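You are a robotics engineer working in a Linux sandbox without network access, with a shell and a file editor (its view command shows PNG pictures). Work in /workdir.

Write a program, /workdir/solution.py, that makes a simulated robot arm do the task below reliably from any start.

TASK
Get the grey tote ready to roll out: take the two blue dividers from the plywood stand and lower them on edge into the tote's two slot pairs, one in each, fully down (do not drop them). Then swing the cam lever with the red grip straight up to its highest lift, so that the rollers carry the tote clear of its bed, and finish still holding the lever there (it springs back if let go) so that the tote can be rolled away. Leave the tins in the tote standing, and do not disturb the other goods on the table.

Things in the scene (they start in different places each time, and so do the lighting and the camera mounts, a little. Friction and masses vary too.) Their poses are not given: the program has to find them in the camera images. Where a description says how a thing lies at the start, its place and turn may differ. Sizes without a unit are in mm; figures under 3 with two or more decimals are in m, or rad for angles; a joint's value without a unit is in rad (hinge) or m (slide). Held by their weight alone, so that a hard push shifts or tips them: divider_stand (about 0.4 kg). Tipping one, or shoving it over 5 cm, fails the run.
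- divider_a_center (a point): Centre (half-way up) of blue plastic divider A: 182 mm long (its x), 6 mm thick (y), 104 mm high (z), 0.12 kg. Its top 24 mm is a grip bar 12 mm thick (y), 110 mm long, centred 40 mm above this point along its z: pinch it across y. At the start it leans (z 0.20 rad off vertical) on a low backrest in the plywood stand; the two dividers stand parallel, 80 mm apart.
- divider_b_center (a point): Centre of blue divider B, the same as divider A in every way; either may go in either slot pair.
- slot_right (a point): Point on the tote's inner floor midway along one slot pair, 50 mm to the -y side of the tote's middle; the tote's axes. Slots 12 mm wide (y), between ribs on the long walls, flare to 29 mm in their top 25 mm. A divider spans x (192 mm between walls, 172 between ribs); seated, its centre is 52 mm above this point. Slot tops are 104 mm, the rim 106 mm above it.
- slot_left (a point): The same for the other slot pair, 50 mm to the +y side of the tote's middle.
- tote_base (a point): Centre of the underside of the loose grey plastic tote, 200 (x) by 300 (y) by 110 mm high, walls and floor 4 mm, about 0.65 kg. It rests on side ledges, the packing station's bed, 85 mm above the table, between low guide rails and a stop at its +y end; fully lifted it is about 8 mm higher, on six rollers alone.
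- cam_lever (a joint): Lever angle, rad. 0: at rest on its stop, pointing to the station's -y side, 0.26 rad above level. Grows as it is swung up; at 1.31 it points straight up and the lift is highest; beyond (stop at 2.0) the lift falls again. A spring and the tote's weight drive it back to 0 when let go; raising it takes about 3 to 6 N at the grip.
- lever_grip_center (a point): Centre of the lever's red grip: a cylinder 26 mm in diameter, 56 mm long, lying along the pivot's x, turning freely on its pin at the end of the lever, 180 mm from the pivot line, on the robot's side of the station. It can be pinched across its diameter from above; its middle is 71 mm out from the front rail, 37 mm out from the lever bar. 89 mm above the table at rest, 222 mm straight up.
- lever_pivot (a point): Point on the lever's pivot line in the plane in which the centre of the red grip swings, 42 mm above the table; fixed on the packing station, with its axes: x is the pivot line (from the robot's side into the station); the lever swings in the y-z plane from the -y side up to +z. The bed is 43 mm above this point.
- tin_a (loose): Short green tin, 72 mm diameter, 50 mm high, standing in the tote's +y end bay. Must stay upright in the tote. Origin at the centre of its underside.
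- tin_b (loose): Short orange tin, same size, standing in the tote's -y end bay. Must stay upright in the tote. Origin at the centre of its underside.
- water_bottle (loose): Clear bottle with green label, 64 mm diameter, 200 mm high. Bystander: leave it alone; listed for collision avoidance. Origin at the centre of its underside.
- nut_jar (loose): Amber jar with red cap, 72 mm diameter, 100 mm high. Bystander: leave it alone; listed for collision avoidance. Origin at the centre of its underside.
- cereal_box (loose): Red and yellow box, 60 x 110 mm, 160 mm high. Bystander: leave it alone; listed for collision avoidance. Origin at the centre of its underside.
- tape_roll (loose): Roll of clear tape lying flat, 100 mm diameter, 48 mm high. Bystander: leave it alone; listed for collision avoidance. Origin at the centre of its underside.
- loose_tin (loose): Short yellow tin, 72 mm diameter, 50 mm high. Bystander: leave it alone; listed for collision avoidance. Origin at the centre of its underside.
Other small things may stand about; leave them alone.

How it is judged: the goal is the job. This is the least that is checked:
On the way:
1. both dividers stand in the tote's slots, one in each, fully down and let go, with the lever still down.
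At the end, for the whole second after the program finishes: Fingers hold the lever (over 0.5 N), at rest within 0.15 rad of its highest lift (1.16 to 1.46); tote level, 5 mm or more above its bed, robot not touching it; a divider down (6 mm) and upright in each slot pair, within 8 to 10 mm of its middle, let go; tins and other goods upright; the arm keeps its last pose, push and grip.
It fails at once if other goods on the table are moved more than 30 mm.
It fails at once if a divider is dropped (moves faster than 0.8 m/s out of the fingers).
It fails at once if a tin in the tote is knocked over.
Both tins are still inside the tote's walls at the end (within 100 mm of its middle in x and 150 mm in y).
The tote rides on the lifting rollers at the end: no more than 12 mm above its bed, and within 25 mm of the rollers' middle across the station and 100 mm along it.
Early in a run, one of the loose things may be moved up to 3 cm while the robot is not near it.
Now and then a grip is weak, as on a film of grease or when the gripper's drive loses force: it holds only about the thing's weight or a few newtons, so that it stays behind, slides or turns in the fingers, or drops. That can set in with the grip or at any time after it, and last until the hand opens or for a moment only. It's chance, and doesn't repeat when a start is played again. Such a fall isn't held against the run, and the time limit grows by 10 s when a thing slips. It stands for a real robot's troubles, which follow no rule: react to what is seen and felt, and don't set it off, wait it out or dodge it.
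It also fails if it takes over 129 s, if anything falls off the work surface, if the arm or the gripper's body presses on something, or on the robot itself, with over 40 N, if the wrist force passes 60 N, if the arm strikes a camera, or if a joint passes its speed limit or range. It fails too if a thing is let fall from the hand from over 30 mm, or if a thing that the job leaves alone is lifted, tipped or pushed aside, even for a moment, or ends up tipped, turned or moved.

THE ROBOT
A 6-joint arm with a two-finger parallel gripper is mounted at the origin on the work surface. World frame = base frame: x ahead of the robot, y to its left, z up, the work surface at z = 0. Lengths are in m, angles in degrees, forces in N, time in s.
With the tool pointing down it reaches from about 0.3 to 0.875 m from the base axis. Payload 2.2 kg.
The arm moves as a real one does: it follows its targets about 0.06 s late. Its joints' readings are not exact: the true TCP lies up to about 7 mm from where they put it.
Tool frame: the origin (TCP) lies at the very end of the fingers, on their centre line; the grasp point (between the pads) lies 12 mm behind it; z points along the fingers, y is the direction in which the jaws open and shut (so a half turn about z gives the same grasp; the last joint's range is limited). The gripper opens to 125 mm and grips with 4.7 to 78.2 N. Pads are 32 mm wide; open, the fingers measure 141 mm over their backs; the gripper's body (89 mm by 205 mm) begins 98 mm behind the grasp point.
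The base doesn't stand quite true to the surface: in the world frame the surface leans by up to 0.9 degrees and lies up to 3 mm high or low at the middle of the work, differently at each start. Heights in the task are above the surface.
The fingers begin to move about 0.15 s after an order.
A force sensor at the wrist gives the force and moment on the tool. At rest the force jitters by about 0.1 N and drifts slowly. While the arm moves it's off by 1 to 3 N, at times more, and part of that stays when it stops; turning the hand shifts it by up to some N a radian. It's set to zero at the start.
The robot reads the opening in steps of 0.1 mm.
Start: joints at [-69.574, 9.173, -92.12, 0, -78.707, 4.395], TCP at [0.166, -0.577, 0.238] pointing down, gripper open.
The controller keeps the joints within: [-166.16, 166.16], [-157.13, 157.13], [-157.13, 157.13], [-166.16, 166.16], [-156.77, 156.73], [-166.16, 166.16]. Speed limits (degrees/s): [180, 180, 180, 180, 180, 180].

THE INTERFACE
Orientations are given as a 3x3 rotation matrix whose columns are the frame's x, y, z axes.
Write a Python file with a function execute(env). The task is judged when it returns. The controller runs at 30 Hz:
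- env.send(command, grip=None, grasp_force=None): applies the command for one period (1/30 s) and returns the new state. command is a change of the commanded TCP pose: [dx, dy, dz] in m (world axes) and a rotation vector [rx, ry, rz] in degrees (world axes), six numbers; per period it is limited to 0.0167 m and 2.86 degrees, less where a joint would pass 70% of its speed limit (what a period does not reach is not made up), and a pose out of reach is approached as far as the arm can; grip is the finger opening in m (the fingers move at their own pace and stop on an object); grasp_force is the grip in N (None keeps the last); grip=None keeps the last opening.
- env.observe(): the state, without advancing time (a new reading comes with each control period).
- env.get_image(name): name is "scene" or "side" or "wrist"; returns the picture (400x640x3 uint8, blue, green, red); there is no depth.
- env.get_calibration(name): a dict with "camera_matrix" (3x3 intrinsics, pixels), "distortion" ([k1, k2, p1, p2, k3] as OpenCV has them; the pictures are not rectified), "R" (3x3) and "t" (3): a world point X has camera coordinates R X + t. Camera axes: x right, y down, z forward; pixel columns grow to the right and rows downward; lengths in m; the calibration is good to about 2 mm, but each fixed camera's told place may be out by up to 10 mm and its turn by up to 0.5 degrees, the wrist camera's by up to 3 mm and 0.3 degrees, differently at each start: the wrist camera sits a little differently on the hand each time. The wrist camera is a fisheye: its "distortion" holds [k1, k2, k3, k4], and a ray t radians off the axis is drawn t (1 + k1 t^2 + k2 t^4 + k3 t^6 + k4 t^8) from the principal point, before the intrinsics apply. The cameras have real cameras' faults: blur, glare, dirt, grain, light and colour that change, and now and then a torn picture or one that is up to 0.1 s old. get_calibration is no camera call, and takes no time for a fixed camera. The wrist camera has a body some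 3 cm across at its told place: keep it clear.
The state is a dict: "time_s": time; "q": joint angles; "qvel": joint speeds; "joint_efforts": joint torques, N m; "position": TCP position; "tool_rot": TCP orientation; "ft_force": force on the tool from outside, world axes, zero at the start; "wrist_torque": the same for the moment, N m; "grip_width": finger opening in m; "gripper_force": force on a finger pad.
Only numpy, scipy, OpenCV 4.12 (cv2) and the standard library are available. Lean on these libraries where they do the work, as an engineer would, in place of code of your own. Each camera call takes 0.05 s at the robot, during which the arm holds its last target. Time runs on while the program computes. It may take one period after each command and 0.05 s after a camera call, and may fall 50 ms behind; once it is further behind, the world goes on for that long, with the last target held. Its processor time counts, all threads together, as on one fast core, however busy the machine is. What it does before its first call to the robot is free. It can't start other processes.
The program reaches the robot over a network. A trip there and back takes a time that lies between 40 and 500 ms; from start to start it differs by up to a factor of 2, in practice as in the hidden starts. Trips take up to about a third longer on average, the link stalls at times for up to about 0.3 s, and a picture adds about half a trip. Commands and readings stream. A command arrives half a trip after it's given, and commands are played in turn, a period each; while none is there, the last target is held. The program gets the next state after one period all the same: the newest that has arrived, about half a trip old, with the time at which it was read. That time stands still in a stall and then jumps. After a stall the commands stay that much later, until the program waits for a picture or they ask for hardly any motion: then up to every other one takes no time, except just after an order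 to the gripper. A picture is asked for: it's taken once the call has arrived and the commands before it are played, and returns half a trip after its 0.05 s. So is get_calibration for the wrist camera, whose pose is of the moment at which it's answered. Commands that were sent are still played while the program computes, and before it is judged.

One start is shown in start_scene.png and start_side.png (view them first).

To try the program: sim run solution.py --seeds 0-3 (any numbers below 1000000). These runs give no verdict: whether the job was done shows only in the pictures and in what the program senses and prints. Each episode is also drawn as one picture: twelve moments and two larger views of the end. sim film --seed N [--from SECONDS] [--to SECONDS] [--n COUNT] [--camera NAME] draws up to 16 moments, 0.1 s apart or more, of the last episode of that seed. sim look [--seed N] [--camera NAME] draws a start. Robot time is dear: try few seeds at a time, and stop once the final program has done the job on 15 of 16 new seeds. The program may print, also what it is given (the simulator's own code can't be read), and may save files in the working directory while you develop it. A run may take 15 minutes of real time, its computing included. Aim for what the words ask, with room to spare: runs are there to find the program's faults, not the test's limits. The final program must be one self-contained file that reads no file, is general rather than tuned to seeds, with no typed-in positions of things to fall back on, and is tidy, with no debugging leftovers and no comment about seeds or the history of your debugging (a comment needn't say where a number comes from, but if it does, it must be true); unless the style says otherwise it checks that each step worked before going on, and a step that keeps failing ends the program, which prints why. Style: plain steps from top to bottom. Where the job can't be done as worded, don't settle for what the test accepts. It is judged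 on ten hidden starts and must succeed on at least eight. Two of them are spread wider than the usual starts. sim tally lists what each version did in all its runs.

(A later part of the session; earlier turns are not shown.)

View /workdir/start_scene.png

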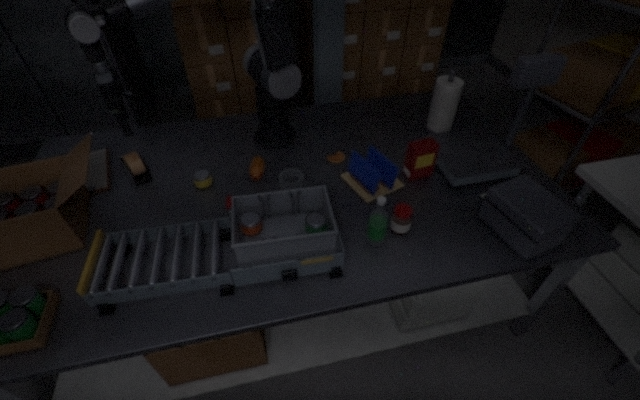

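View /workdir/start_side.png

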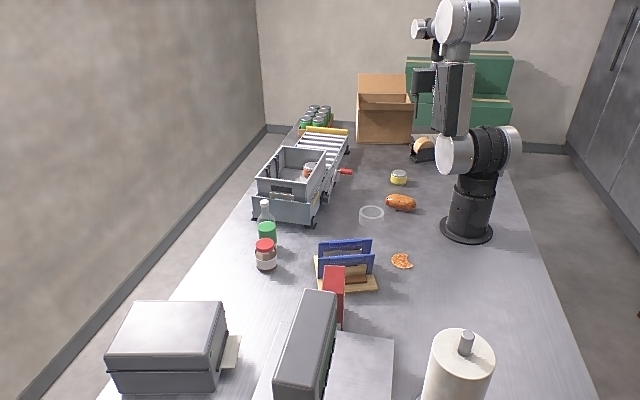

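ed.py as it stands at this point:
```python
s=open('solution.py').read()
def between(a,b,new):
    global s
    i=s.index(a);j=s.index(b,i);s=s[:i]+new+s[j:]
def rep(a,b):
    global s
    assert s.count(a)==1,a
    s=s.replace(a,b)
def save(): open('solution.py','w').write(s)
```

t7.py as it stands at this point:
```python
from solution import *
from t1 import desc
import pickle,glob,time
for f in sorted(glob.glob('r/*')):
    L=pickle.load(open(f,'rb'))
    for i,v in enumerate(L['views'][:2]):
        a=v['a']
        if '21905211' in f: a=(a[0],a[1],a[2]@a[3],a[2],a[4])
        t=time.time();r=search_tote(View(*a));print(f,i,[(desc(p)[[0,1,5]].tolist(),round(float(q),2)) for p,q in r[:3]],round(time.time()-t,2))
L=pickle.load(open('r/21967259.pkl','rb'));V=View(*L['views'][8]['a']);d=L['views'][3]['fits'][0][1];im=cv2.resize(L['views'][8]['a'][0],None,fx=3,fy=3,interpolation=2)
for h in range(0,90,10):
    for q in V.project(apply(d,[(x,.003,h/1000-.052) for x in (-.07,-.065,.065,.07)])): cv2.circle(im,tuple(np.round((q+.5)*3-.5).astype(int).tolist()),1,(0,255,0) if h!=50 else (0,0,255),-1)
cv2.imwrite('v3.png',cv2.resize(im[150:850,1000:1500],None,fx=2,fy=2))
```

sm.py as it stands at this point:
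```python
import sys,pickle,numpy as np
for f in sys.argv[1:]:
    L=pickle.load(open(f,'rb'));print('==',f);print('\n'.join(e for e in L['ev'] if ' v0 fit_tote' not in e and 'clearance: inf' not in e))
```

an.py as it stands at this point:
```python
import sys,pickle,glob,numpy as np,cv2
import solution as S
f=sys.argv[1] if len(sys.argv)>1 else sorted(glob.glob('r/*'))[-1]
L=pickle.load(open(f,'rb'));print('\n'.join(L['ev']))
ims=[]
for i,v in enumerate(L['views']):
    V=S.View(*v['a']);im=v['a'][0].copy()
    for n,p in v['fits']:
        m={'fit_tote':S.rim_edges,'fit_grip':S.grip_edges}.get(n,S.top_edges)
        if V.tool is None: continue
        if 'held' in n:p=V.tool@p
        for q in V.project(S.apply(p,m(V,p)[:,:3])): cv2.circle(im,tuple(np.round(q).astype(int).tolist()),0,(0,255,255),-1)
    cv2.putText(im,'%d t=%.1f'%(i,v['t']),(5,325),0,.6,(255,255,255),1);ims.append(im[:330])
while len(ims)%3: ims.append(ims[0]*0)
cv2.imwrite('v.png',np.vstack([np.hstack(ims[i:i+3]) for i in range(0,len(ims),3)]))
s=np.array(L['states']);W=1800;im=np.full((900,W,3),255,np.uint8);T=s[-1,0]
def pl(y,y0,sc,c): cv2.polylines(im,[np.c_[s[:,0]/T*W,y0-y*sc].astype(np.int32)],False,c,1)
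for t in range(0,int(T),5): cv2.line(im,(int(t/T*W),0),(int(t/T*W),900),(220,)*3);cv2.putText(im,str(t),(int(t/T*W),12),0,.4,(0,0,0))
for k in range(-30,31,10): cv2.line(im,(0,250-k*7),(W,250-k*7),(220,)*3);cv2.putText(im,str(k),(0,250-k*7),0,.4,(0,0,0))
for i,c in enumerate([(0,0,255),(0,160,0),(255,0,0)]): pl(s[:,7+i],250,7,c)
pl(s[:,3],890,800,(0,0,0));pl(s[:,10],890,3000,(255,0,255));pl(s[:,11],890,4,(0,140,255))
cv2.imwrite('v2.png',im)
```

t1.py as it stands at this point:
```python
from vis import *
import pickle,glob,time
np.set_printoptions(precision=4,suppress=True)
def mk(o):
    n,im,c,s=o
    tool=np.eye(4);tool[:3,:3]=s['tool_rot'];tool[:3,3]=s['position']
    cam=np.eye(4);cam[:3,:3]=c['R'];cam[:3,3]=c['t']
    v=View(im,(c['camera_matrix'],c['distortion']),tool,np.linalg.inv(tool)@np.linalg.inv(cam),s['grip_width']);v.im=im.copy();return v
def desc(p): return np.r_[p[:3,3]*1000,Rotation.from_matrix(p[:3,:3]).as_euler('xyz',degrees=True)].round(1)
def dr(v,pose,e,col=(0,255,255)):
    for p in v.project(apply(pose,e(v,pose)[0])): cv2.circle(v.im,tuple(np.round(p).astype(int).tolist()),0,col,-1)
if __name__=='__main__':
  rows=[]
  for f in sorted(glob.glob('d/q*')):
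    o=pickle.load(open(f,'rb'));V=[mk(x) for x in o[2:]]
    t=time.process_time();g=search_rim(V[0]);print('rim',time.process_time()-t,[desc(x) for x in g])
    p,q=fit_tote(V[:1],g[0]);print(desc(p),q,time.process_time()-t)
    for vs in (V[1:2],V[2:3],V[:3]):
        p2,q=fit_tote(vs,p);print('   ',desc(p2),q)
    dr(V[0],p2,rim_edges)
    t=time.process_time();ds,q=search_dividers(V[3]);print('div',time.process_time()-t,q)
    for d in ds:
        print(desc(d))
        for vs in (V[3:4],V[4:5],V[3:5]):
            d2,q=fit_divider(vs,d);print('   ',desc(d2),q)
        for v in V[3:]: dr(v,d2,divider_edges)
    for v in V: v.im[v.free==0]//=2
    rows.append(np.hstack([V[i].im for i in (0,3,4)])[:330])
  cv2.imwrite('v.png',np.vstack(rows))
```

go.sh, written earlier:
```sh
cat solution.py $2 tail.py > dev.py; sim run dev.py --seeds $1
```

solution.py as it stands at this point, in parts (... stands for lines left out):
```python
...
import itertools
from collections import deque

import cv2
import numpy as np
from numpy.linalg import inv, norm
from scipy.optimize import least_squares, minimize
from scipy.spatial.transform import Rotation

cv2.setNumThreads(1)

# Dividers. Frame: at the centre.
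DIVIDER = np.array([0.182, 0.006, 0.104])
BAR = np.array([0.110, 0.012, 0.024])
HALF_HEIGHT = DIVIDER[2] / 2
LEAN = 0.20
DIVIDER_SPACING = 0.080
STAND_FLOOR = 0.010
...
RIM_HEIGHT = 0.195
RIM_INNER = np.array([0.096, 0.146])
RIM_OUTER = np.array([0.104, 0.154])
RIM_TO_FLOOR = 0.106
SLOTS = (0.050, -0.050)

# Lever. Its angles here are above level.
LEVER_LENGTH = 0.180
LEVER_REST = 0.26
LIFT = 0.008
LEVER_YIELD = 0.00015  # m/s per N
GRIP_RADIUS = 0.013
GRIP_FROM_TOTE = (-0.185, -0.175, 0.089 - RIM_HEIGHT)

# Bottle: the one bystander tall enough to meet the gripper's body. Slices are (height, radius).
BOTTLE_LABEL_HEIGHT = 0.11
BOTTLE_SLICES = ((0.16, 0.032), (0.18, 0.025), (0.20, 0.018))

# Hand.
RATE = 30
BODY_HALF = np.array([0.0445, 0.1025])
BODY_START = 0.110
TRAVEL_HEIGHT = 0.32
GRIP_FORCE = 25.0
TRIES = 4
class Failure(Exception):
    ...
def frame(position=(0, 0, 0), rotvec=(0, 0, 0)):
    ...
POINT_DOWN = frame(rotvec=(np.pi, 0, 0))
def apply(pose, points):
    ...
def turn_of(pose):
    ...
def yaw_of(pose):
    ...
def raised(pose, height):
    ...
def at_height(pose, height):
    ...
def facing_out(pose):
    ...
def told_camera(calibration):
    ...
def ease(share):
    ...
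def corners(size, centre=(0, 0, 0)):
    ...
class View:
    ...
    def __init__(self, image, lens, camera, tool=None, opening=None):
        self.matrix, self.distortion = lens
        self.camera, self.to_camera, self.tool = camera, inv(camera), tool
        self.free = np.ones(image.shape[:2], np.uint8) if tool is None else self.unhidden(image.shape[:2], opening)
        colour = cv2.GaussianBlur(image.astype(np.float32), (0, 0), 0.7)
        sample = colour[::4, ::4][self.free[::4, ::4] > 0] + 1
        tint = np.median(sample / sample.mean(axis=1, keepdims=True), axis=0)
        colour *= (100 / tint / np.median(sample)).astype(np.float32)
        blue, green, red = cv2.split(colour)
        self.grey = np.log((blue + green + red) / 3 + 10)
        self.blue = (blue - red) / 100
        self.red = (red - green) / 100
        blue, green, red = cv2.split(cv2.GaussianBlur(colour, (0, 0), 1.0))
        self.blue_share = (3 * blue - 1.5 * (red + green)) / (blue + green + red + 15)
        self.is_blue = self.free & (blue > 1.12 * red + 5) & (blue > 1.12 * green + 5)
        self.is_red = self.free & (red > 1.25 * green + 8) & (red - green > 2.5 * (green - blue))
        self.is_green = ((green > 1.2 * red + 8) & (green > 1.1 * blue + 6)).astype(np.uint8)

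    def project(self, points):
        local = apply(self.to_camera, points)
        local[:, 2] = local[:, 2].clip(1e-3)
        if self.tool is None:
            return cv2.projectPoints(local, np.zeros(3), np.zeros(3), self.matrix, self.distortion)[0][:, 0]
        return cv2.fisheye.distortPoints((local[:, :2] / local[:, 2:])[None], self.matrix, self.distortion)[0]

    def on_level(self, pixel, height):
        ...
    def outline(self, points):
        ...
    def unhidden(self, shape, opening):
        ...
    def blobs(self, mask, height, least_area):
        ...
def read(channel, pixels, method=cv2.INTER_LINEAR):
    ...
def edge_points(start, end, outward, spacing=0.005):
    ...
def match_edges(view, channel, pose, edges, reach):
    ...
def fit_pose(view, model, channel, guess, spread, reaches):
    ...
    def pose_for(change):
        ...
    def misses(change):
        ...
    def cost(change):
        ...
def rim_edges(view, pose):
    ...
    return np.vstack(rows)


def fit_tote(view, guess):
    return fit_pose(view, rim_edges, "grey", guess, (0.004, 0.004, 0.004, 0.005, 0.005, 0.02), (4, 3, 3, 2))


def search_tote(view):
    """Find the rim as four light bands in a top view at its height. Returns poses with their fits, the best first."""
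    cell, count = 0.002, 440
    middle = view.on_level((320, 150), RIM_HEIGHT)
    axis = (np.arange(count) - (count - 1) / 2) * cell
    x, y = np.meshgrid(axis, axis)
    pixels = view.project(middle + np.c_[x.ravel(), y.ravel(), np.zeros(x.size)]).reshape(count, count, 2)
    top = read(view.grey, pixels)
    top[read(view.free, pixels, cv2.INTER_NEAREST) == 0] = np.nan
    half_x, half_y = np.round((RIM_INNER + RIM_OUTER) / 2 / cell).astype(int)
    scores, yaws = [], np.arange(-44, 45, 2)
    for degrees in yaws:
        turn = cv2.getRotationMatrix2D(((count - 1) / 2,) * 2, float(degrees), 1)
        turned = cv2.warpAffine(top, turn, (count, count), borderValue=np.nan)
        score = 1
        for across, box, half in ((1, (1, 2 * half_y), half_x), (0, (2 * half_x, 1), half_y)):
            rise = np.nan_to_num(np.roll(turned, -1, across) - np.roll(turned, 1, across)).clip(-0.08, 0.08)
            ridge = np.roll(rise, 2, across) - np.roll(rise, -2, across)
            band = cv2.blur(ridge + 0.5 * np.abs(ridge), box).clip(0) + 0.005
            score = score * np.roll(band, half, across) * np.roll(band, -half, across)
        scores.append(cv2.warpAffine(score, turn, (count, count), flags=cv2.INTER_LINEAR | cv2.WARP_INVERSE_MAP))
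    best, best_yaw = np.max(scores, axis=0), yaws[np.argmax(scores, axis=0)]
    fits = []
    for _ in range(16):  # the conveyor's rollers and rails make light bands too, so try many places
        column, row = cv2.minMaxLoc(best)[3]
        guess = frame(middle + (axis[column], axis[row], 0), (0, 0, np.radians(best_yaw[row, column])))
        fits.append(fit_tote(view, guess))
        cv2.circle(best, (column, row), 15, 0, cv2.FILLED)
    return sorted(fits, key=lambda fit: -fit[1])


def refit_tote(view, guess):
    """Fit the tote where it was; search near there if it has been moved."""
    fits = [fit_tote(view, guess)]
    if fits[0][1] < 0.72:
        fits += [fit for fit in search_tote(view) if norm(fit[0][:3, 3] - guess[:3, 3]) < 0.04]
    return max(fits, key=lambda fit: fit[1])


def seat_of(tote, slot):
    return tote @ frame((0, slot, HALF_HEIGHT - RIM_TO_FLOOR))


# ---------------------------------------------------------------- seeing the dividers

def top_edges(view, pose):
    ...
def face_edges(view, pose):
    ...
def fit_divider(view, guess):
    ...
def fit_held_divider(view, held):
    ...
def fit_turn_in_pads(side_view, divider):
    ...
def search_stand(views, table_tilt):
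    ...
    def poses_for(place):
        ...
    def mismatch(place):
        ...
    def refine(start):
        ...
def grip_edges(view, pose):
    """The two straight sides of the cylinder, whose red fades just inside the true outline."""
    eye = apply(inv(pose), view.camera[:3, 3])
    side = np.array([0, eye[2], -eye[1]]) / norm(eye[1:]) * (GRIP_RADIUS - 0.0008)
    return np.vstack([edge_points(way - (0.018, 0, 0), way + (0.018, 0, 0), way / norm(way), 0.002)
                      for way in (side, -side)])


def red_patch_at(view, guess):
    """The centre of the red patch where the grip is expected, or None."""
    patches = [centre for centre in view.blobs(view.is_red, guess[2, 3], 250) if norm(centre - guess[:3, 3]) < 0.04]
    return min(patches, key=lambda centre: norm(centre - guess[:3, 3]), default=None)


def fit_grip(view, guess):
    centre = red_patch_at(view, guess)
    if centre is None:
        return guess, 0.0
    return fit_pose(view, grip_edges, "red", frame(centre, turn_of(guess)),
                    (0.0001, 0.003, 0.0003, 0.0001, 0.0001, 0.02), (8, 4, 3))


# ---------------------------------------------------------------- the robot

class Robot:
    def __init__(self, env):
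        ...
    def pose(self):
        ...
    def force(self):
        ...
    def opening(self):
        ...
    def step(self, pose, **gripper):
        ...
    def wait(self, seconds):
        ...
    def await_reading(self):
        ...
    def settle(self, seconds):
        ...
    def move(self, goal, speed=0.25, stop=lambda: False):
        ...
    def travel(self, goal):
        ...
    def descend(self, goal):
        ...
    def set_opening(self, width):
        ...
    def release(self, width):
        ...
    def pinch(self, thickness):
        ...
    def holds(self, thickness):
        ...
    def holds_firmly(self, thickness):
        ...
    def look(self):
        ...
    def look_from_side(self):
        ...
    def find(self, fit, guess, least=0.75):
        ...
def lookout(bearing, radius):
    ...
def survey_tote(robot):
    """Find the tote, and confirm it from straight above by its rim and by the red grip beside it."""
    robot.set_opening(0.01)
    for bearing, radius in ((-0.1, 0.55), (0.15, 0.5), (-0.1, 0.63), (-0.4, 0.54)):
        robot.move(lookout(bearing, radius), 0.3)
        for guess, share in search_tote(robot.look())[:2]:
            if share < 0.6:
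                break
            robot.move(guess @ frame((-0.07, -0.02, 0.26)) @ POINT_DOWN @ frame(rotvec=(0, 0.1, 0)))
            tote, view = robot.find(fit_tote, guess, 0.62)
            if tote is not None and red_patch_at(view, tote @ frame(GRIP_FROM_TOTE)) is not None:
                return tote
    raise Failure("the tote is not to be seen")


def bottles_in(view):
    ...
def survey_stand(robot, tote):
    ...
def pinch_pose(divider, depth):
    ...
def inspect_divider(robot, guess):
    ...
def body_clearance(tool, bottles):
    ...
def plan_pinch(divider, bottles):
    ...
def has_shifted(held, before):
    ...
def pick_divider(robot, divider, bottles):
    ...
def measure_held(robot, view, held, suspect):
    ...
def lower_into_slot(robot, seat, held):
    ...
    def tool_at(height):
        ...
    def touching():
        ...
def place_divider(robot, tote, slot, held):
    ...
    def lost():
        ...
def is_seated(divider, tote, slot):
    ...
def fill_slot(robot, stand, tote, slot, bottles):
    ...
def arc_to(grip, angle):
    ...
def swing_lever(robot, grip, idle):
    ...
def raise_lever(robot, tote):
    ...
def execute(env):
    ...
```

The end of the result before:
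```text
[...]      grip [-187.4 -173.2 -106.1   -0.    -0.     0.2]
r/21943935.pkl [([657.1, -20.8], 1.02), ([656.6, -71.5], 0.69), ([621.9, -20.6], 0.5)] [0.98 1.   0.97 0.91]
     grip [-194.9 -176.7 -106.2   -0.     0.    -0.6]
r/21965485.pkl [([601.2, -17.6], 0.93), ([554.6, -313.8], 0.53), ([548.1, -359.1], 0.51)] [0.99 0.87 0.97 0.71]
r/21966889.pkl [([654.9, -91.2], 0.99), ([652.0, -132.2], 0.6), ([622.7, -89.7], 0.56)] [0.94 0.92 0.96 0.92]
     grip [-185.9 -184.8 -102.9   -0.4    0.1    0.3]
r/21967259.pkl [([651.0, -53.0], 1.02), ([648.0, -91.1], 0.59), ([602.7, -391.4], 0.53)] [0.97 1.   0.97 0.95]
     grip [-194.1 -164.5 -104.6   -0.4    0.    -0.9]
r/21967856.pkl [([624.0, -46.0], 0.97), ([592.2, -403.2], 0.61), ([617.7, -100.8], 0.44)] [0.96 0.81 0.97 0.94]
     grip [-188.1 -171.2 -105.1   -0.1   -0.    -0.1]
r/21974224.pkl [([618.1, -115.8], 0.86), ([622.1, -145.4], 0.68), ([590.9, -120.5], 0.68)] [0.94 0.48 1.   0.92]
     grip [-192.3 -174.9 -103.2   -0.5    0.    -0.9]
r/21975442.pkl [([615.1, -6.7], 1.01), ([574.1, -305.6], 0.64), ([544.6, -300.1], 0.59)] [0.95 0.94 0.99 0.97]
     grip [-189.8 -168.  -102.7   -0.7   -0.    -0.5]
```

```bash
cd /workdir; python3 - <<'E'
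from ed import *
rep("Returns poses with their fits, the best first.","Returns poses with their support, the best first.")
rep('''def search_tote(view):''','''def rim_support(view, pose):
    """How well all four walls show: the geometric mean of their shares of agreeing edge points."""
    edges, shares = rim_edges(view, pose), []
    for outward in ((1, 0, 0), (-1, 0, 0), (0, 1, 0), (0, -1, 0)):
        points, pixels, normal, in_sight = match_edges(view, "grey", pose, edges[edges[:, 6:] @ outward > 0], 3)
        misses = np.sum((view.project(apply(pose, points)) - pixels) * normal, axis=1) if len(points) else []
        shares.append(np.sum(np.abs(misses) < 0.8) / max(in_sight, 1))
    return gmean(np.add(shares, 0.05))


def search_tote(view):''')
rep("from scipy.spatial.transform import Rotation\n","from scipy.spatial.transform import Rotation\nfrom scipy.stats import gmean\n")
rep('''        fits.append(fit_tote(view, guess))
        cv2.circle''','''        pose, _ = fit_tote(view, guess)
        fits.append((pose, rim_support(view, pose)))
        cv2.circle''')
between("def refit_tote","def seat_of",'''def search_tote_near(view, guess):
    """The best supported tote pose within 6 cm of a guess, or None."""
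    near = [pose for pose, support in search_tote(view) if support > 0.4 and norm(pose[:3, 3] - guess[:3, 3]) < 0.06]
    return near[0] if near else None


def refit_tote(view, guess):
    """Fit the tote where it was; search near there if it has been moved."""
    pose, share = fit_tote(view, guess)
    moved = search_tote_near(view, guess) if rim_support(view, pose) < 0.4 else None
    return (pose, share) if moved is None else fit_tote(view, moved)


''')
between("        for guess, share in search_tote","    raise Failure(\"the tote is not",'''        for guess, support in search_tote(robot.look())[:2]:
            if support < 0.4:
                break
            robot.move(guess @ frame((-0.07, -0.02, 0.26)) @ POINT_DOWN @ frame(rotvec=(0, 0.1, 0)))
            view = robot.look()
            tote = search_tote_near(view, guess)
            if tote is not None and red_patch_at(view, tote @ frame(GRIP_FROM_TOTE)) is not None:
                return tote
''')
rep("GRIP_FROM_TOTE = (-0.185, -0.175, 0.089 - RIM_HEIGHT)","GRIP_FROM_TOTE = (-0.190, -0.174, 0.089 - RIM_HEIGHT)  # roughly: the tote is loose on its bed")
save()
E
cat > t9.py <<'E'
from solution import *
import pickle,glob
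for f in sorted(glob.glob('r/*'))[1:]:
    L=pickle.load(open(f,'rb'));o=[]
    for i,v in enumerate(L['views']):
        for n,p in v['fits']:
            if n=='fit_tote' and i>1: o.append(round(float(rim_support(View(*v['a']),p)),2))
    print(f,o)
E
python3 t9.py
```

```text
r/21931436.pkl [0.44, 0.91, 0.36, 0.68]
r/21943422.pkl [0.47, 1.0, 0.48, 1.01]
r/21943510.pkl [0.42, 0.93, 0.45, 1.01]
r/21943547.pkl [0.43, 1.0, 0.43, 1.0]
r/21943935.pkl [0.45, 0.84, 0.42, 0.96]
r/21965485.pkl [0.34]
r/21966889.pkl [0.43, 0.97, 0.46, 1.0, 0.34]
r/21967259.pkl [0.46, 0.87, 0.43, 0.96, 0.33]
r/21967856.pkl [0.46, 0.92, 0.48, 0.97, 0.47]
r/21974224.pkl [0.45, 0.97, 0.46, 1.01, 0.46]
r/21975442.pkl [0.4, 0.94, 0.47, 1.0, 0.46]
```

```bash
cd /workdir; python3 - <<'E'
from ed import *
rep('''        shares.append(np.sum(np.abs(misses) < 0.8) / max(in_sight, 1))
    return gmean(np.add(shares, 0.05))''','''        shares.append((np.sum(np.abs(misses) < 0.8) + 3) / (in_sight + 6))  # a wall out of sight counts as a half
    return gmean(shares)''')
save()
E
python3 t9.py; python3 t7.py | awk '$2==0'; sh go.sh 11,16,17,18,19,20 | tee o.txt
```

```text
r/21931436.pkl [0.73, 0.83, 0.6, 0.62]
r/21943422.pkl [0.78, 0.91, 0.8, 0.92]
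r/21943510.pkl [0.71, 0.85, 0.75, 0.92]
r/21943547.pkl [0.72, 0.91, 0.72, 0.91]
r/21943935.pkl [0.76, 0.77, 0.7, 0.88]
r/21965485.pkl [0.57]
r/21966889.pkl [0.72, 0.88, 0.76, 0.91, 0.56]
r/21967259.pkl [0.76, 0.79, 0.71, 0.87, 0.56]
r/21967856.pkl [0.77, 0.84, 0.81, 0.89, 0.76]
r/21974224.pkl [0.75, 0.89, 0.77, 0.92, 0.74]
r/21975442.pkl [0.67, 0.86, 0.78, 0.91, 0.74]
r/21905211.pkl 0 [([603.2, -72.7, -7.0], 0.57), ([533.7, -507.0, -7.1], 0.51), ([539.8, -458.9, -7.2], 0.51)] 0.81
r/21931436.pkl 0 [([603.1, -72.8, -7.0], 0.6), ([533.7, -507.3, -7.2], 0.48), ([539.9, -459.3, -7.2], 0.47)] 0.85
r/21943422.pkl 0 [([670.3, -64.6, 3.4], 0.94), ([672.0, -94.4, 3.4], 0.65), ([634.4, -66.6, 2.9], 0.52)] 0.88
r/21943510.pkl 0 [([624.2, -19.8, -6.4], 0.9), ([562.1, -465.9, -5.7], 0.55), ([595.1, -16.4, -6.4], 0.5)] 0.88
r/21943547.pkl 0 [([701.1, -16.6, -2.8], 0.88), ([699.2, -56.4, -2.8], 0.57), ([654.8, -510.2, -1.7], 0.46)] 1.01
r/21943935.pkl 0 [([657.1, -20.8, -0.3], 0.94), ([656.6, -71.5, -0.4], 0.63), ([631.7, -524.7, 0.0], 0.52)] 0.92
r/21965485.pkl 0 [([601.2, -17.6, -7.7], 0.85), ([554.6, -313.8, -7.7], 0.47), ([528.7, -522.1, -7.0], 0.47)] 0.89
r/21966889.pkl 0 [([654.9, -91.2, -3.3], 0.91), ([652.0, -132.2, -3.4], 0.55), ([622.7, -89.7, -3.4], 0.49)] 0.94
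r/21967259.pkl 0 [([651.0, -53.0, -4.1], 0.94), ([648.0, -91.1, -4.2], 0.53), ([602.7, -391.4, -4.8], 0.48)] 0.93
r/21967856.pkl 0 [([624.0, -46.0, -4.6], 0.89), ([592.2, -403.2, -4.3], 0.55), ([581.8, -542.3, -4.5], 0.54)] 0.86
r/21974224.pkl 0 [([618.1, -115.8, 9.8], 0.79), ([622.1, -145.4, 9.8], 0.62), ([590.9, -120.5, 9.8], 0.62)] 0.86
r/21975442.pkl 0 [([615.1, -6.7, -7.2], 0.93), ([574.1, -305.6, -7.0], 0.59), ([544.6, -300.1, -7.0], 0.53)] 0.86
seed 11: ran (69.86 s, 1.6 s of it while the program computed)
  peaks (forces smoothed over 0.04 s; joint_speed as a share of its limit): {'wrist_N': 17.62, 'joint_speed': 0.29}
  printed:
    Done: both dividers are seated, the lever is held up and the tote rose 7.2 mm.
    r/22005261.pkl
seed 16: ran (74.19 s, 1.84 s of it while the program computed)
  peaks (forces smoothed over 0.04 s; joint_speed as a share of its limit): {'wrist_N': 17.86, 'joint_speed': 0.29}
  printed:
    Done: both dividers are seated, the lever is held up and the tote rose 6.3 mm.
    r/22005696.pkl
seed 17: ran (71.21 s, 1.74 s of it while the program computed)
  peaks (forces smoothed over 0.04 s; joint_speed as a share of its limit): {'wrist_N': 15.63, 'joint_speed': 0.39}
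  printed:
    Done: both dividers are seated, the lever is held up and the tote rose 7.6 mm.
    r/22005382.pkl
seed 18: ran (34.44 s, 8.47 s of it while the program computed)
  peaks (forces smoothed over 0.04 s; joint_speed as a share of its limit): {'wrist_N': 8.26, 'joint_speed': 0.3}
  printed:
    Stopped: the tote is not to be seen.
    r/22001354.pkl
seed 19: ran (72.38 s, 1.8 s of it while the program computed)
  peaks (forces smoothed over 0.04 s; joint_speed as a share of its limit): {'wrist_N': 18.66, 'joint_speed': 0.29}
  printed:
    Done: both dividers are seated, the lever is held up and the tote rose 7.2 mm.
    r/22011366.pkl
seed 20: ran (79.28 s, 1.69 s of it while the program computed)
  peaks (forces smoothed over 0.04 s; joint_speed as a share of its limit): {'wrist_N': 16.41, 'joint_speed': 0.36}
  printed:
    The divider did not come up firmly; setting it down to grip it anew.
    Done: both dividers are seated, the lever is held up and the tote rose 9.9 mm.
    r/22019147.pkl
seed 11 drawn, picture: /workdir/pics/film_24_11.png
seed 16 drawn, picture: /workdir/pics/film_24_16.png
seed 17 drawn, picture: /workdir/pics/film_24_17.png
seed 18 drawn, picture: /workdir/pics/film_24_18.png
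seed 19 drawn, picture: /workdir/pics/film_24_19.png
seed 20 drawn, picture: /workdir/pics/film_24_20.png
6 run
```

```bash
cd /workdir; python3 sm.py r/22019147.pkl | awk '$2!="v1"'; python3 an.py r/22001354.pkl | grep search; python3 -c "
import pickle,cv2,numpy as np,solution as S
L=pickle.load(open('r/22001354.pkl','rb'));ims=[]
for v in L['views'][:4]:
  V=S.View(*v['a']);im=v['a'][0].copy();ims.append(np.hstack([im,np.where(V.is_red[...,None]>0,np.uint8([255,0,255]),im)])[:340])
cv2.imwrite('v.png',np.vstack(ims))"
```

View /workdir/v.png

```text
== r/22019147.pkl
  4.5 v0 search_tote: 672.4 -147.4 193.8 -0.3 0.2 3.6 | 0.959 | 670.4 -515.2 190.1 -0.0 0.1 3.0 | 0.607
 11.4 v3 search_stand: 500.4 150.0 61.0 -11.6 -0.0 -15.9 | 522.2 227.0 60.9 -11.6 -0.0 -15.9 | 0.877
 14.1 v4 fit_divider: 505.4 148.5 59.4 -11.6 -0.1 -16.1 | 0.992
 14.1 v4 body_clearance: 0.059
 14.1 v4 plan_pinch: 506.7 153.1 82.9 168.4 -0.1 -16.1 | 0.040 | 0.0 0.0 24.0 180.0 0.0 0.0
 18.6 v5 fit_held_divider: 0.6 0.4 24.6 180.0 0.0 -0.2 | 1.000
 18.6 v5 pick_divider: 0.6 0.0 24.6 180.0 0.0 -0.2
 22.4 v6 fit_tote: 672.9 -148.8 195.2 -0.3 -0.2 3.4 | 0.885
 22.4 v6 fit_held_divider: 0.7 0.0 25.1 180.0 0.0 -0.3 | 0.923
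 25.1 v7 fit_held_divider: 0.6 0.1 24.2 180.0 0.0 -0.3 | 1.000
 29.4 v7 lower_into_slot: True
 32.4 v8 fit_divider: 669.2 -99.0 141.6 -0.3 -0.1 3.2 | 0.911
 32.5 v8 fit_tote: 672.3 -148.3 194.1 -0.3 -0.1 3.4 | 0.885
 32.5 v8 is_seated: True
 35.6 v9 fit_divider: 523.2 227.0 58.7 -11.6 -0.1 -16.1 | 0.997
 35.6 v9 body_clearance: 0.016
 35.6 v9 plan_pinch: 524.5 231.6 82.2 168.4 -0.1 -16.1 | 0.040 | 0.0 0.0 24.0 -180.0 0.0 0.0
 40.2 v10 fit_held_divider: 0.5 0.2 38.2 180.0 0.0 -0.1 | 1.000
 42.2 v10 pick_divider: None
 43.8 v11 fit_divider: 524.0 227.9 58.3 -11.6 -0.0 -16.0 | 0.968
 43.8 v11 body_clearance: 0.015
 43.8 v11 plan_pinch: 525.3 232.5 81.8 168.4 -0.0 -16.0 | 0.040 | 0.0 -0.0 24.0 -180.0 0.0 0.0
 48.5 v12 fit_held_divider: 0.9 0.1 21.2 180.0 0.0 -0.1 | 0.904
 48.5 v12 pick_divider: 0.9 0.0 21.2 180.0 0.0 -0.1
 52.8 v13 fit_tote: 672.6 -148.0 196.3 -0.4 -0.0 3.5 | 0.935
 52.8 v13 fit_held_divider: 1.0 -0.1 21.6 180.0 0.0 -0.0 | 1.000
 55.7 v14 fit_held_divider: 1.0 -0.1 21.8 180.0 0.0 -0.0 | 1.000
 59.9 v14 lower_into_slot: True
 62.7 v15 fit_divider: 674.9 -198.0 142.1 -0.4 -0.0 3.5 | 0.992
 62.7 v15 fit_tote: 671.5 -148.1 194.4 -0.1 0.1 3.5 | 0.971
 62.7 v15 is_seated: True
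 65.3 v16 fit_tote: 673.2 -146.4 195.3 -0.4 -0.0 3.4 | 0.934
 68.5 v17 fit_grip: 489.8 -323.4 91.3 -0.4 -0.0 3.0 | 0.972
 76.7 v17 swing_lever: True
 77.6 v18 fit_tote: 672.6 -148.6 205.1 -0.4 -0.1 3.4 | 0.846
  4.5 v0 search_tote: 644.8 -8.2 193.3 0.2 -0.1 -6.1 | 0.935 | 589.8 -355.3 183.4 -0.0 -0.2 -6.2 | 0.670
  6.7 v1 search_tote: 644.7 -7.7 193.6 0.2 -0.1 -6.1 | 0.824 | 592.3 -399.1 179.1 -0.0 0.0 -6.2 | 0.602
  9.8 v2 search_tote: 644.2 -7.4 195.9 0.0 -0.2 -6.1 | 0.779 | 632.7 -112.4 196.0 0.0 -0.3 -6.3 | 0.566
 12.9 v3 search_tote: 645.3 -9.3 192.6 0.2 -0.2 -6.1 | 0.840 | 637.1 -81.5 193.8 -0.1 -0.1 -6.3 | 0.499
 15.3 v4 search_tote: 644.7 -7.5 194.1 0.2 -0.2 -6.1 | 0.807 | 592.8 -399.0 179.3 -0.1 0.0 -6.1 | 0.614
 17.8 v5 search_tote: 644.6 -7.2 193.9 0.3 -0.2 -6.1 | 0.839 | 597.0 -360.3 179.0 0.1 -0.1 -6.2 | 0.650
 20.0 v6 search_tote: 644.6 -9.1 194.3 -0.0 -0.2 -6.3 | 0.868 | 609.8 -356.6 184.8 0.4 -0.3 -6.1 | 0.647
 22.3 v7 search_tote: 644.9 -8.7 193.6 0.2 -0.1 -6.2 | 0.858 | 597.5 -350.0 179.2 -0.0 -0.1 -6.3 | 0.671
 25.4 v8 search_tote: 643.7 -7.7 196.1 -0.1 -0.2 -6.1 | 0.761 | 636.4 -76.1 196.0 0.1 0.1 -6.2 | 0.581
 27.9 v9 search_tote: 644.3 -7.0 193.7 0.4 -0.1 -6.1 | 0.892 | 636.1 -83.3 194.3 0.5 0.4 -6.1 | 0.595
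 30.7 v10 search_tote: 644.8 -8.1 194.1 0.0 -0.2 -6.2 | 0.802 | 586.8 -449.1 179.6 -0.1 -0.0 -6.3 | 0.611
 33.0 v11 search_tote: 644.8 -7.3 194.2 0.4 -0.2 -6.1 | 0.869 | 609.6 -306.1 185.7 -0.6 -0.3 -6.1 | 0.606
```

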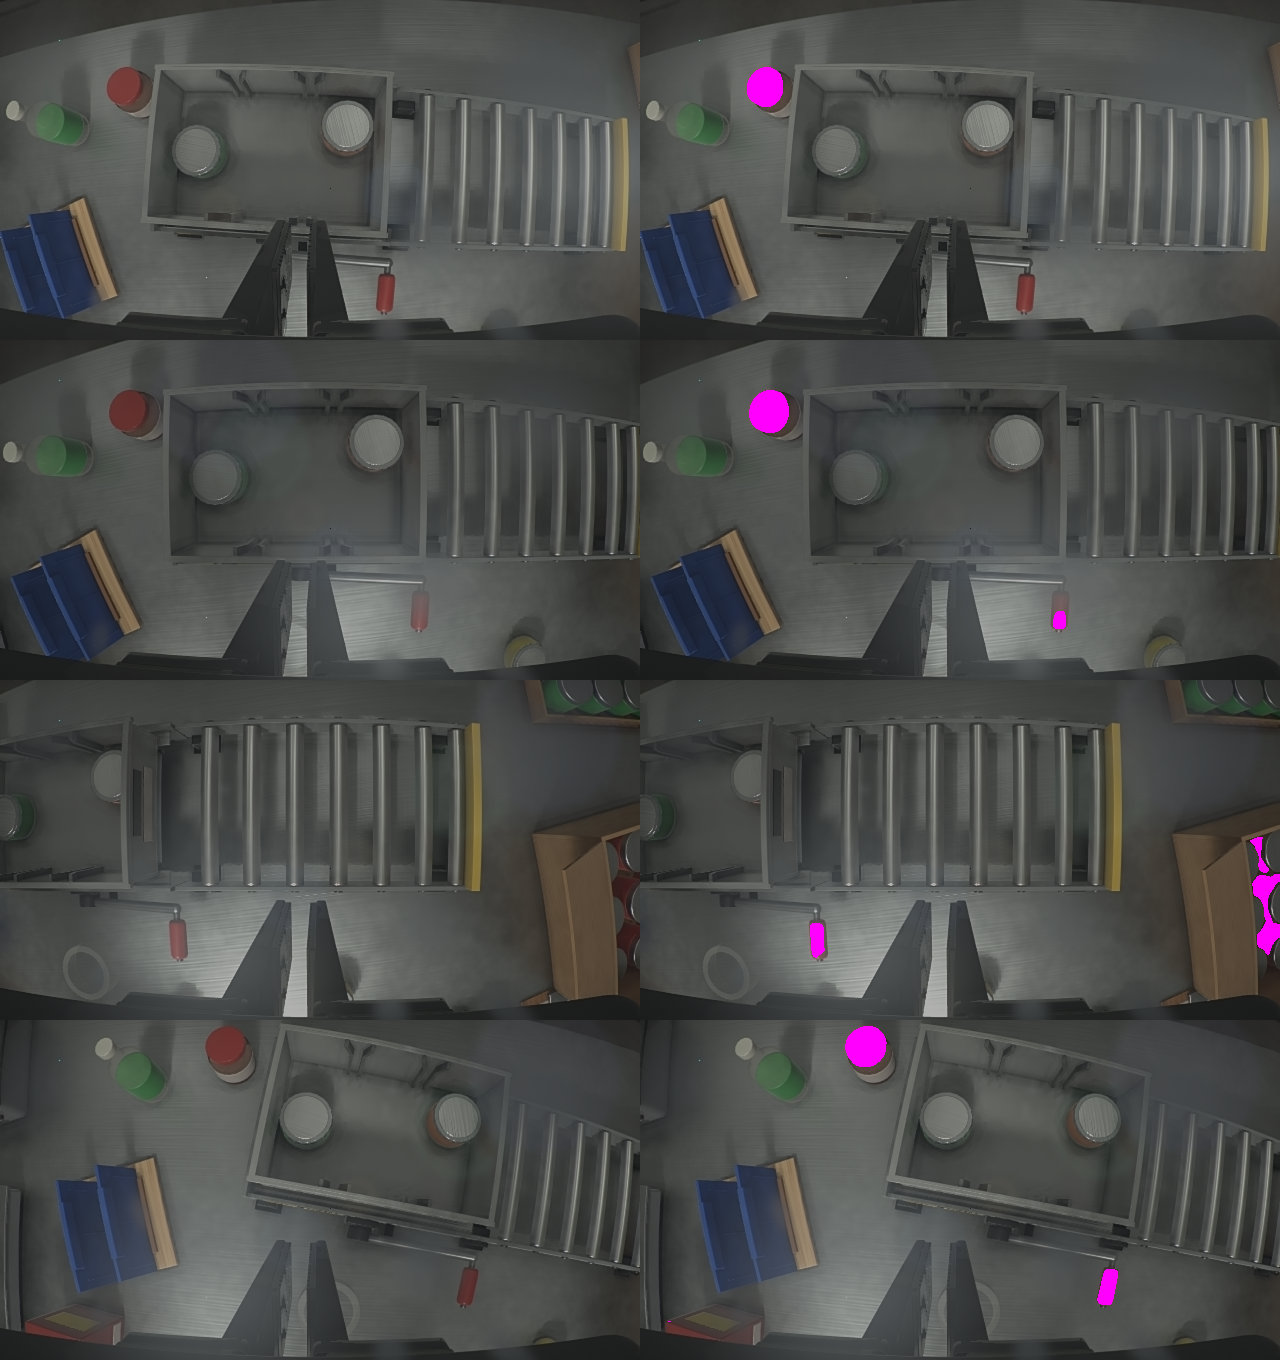

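```bash
cd /workdir; python3 - <<'E'
from ed import *
between("        self.is_blue = self.free","    def project",'''        self.redness = self.free * (red - 2 * green + blue)  # near zero for orange and wood
        self.is_blue = self.free & (blue > 1.06 * np.maximum(red, green) + 7)
        self.is_green = (green > 1.04 * np.maximum(red, blue) + 8).astype(np.uint8)

''')
between("def red_patch_at","def fit_grip",'''def red_patch_at(view, guess):
    """The centre of the red patch where the grip is expected, or None. Glare may have paled it."""
    around = np.zeros_like(view.free)
    cv2.fillConvexPoly(around, view.outline(apply(guess, corners((0.12, 0.09, 0.02)))), 1)
    redness = around * view.redness
    mask = (redness > max(0.35 * redness.max(), 8)).astype(np.uint8)
    mask = cv2.morphologyEx(mask, cv2.MORPH_CLOSE, np.ones((7, 7), np.uint8))
    patches = [centre for centre in view.blobs(mask, guess[2, 3], 200) if norm(centre - guess[:3, 3]) < 0.035]
    return min(patches, key=lambda centre: norm(centre - guess[:3, 3]), default=None)


''')
rep('''        for guess, support in search_tote(robot.look())[:2]:''','''        wide = robot.look()
        for guess, support in search_tote(wide)[:2]:''')
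rep('''            view = robot.look()
            tote = search_tote_near(view, guess)
            if tote is not None and red_patch_at(view, tote @ frame(GRIP_FROM_TOTE)) is not None:
''','''            close = robot.look()
            tote = search_tote_near(close, guess)
            if tote is not None and any(red_patch_at(view, tote @ frame(GRIP_FROM_TOTE)) is not None
                                        for view in (close, wide)):
''')
save()
E
cat > t10.py <<'E'
from solution import *
from t1 import desc
import pickle,glob
ims=[]
for f in sorted(glob.glob('r/*'))[1:]:
    L=pickle.load(open(f,'rb'));V=[View(*v['a']) for v in L['views'][:5]]
    T=search_tote(V[0])[0][0];g=T@frame(GRIP_FROM_TOTE)
    o=[None if (c:=red_patch_at(v,g)) is None else ((c-g[:3,3])[:2]*1000).round().tolist() for v in V[:2]]
    for v in L['views']:
        for n,p in v['fits']:
            if n=='fit_grip': q,s=fit_grip(View(*v['a']),g);o.append((desc(inv(p)@q)[[0,1,5]].tolist(),round(float(s),2)))
    k=[int(e.split()[1][1:]) for e in L['ev'] if 'search_stand' in e]
    if k:
        k=k[0];d,ov=search_stand(V[k-1:k+1],(0,0,0));o.append((desc(d[0])[[0,1,3,5]].tolist(),round(ov,2),[(b[:2]*1000).round().tolist() for b in bottles_in(V[k])]))
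        im=L['views'][k]['a'][0].copy();im[V[k].is_blue>0]=(255,255,0);im[V[k].is_green>0]=(0,255,255);ims.append(cv2.resize(im[:320],None,fx=.75,fy=.75))
    print(f,o[:3],o[-1])
while len(ims)%4: ims.append(ims[0]*0)
cv2.imwrite('v.png',np.vstack([np.hstack(ims[i:i+4]) for i in range(0,len(ims),4)]))
E
python3 t10.py
```

View /workdir/v.png

```text
r/21931436.pkl [None, [-3.0, -9.0], ([-1.2, 0.0, -0.4], 1.0)] ([421.3, 277.0, -11.5, 7.1], np.float64(0.82), [[708.0, 346.0]])
r/21943422.pkl [[3.0, -1.0], [5.0, -1.0], ([-0.6, 0.0, -0.0], 1.0)] ([466.7, 228.3, -11.5, -20.1], np.float64(0.78), [[441.0, 525.0]])
r/21943510.pkl [None, [1.0, -4.0], ([-1.4, 0.1, -0.0], 1.0)] ([454.4, 284.0, -11.5, 2.5], np.float64(0.9), [[695.0, 335.0]])
r/21943547.pkl [[5.0, -0.0], [6.0, -2.0], ([-0.1, 0.0, -0.0], 1.0)] ([468.9, 224.1, -11.5, -16.0], np.float64(0.83), [[674.0, 354.0]])
r/21943935.pkl [[-2.0, -5.0], [-1.0, -8.0], ([-1.3, 0.1, 0.1], 1.0)] ([384.8, 346.6, -11.5, 1.2], np.float64(0.88), [[432.0, 538.0]])
r/21965485.pkl [None, None, ([439.5, 236.8, -11.5, -5.0], np.float64(0.91), [[457.0, 499.0]])] ([439.5, 236.8, -11.5, -5.0], np.float64(0.91), [[457.0, 499.0]])
r/21966889.pkl [[4.0, -13.0], [6.0, -14.0], ([-0.9, 0.0, -0.0], 1.0)] ([514.4, 173.3, -11.5, -6.8], np.float64(0.85), [[702.0, 277.0]])
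r/21967259.pkl [[3.0, 7.0], [1.0, 7.0], ([-0.6, 0.0, -0.0], 1.0)] ([455.9, 366.6, -11.5, 19.4], np.float64(0.82), [[411.0, 539.0]])
r/21967856.pkl [None, [3.0, -1.0], ([-0.2, -0.0, 0.1], 1.0)] ([562.4, 318.6, -11.5, -16.3], np.float64(0.9), [[708.0, 216.0]])
r/21974224.pkl [[-1.0, -4.0], [-1.0, -5.0], ([-0.3, 0.1, 0.2], 1.0)] ([521.0, 227.8, -11.5, -7.5], np.float64(0.92), [[472.0, 517.0]])
r/21975442.pkl [None, [1.0, 3.0], ([-0.3, 0.1, 0.1], 1.0)] ([469.9, 365.2, -11.5, 30.1], np.float64(0.89), [[681.0, 380.0]])
r/22001354.pkl [None, [-7.0, -2.0]] [-7.0, -2.0]
r/22005261.pkl [None, [-1.0, -13.0], ([-0.7, -0.0, 0.0], 1.0)] ([438.8, 237.0, -11.5, -5.6], np.float64(0.91), [[456.0, 499.0]])
r/22005382.pkl [[1.0, 2.0], [1.0, 2.0], ([-0.1, 0.1, -0.0], 1.0)] ([367.2, 403.5, -11.5, 55.5], np.float64(0.29), [[752.0, 232.0]])
r/22005696.pkl [[-3.0, 7.0], [-5.0, 7.0], ([-0.3, 0.1, 0.0], 1.0)] ([441.7, 301.7, -11.5, -7.3], np.float64(0.89), [[643.0, 325.0]])
r/22011366.pkl [[1.0, -8.0], [-1.0, -7.0], ([0.1, -0.0, -0.0], 1.0)] ([502.1, 186.0, -11.5, -3.3], np.float64(0.84), [[743.0, 238.0]])
r/22019147.pkl [[-3.0, 8.0], [-5.0, 8.0], ([-0.9, 0.1, -0.2], 1.0)] ([499.9, 149.8, -11.5, -15.9], np.float64(0.87), [[651.0, 340.0]])
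```

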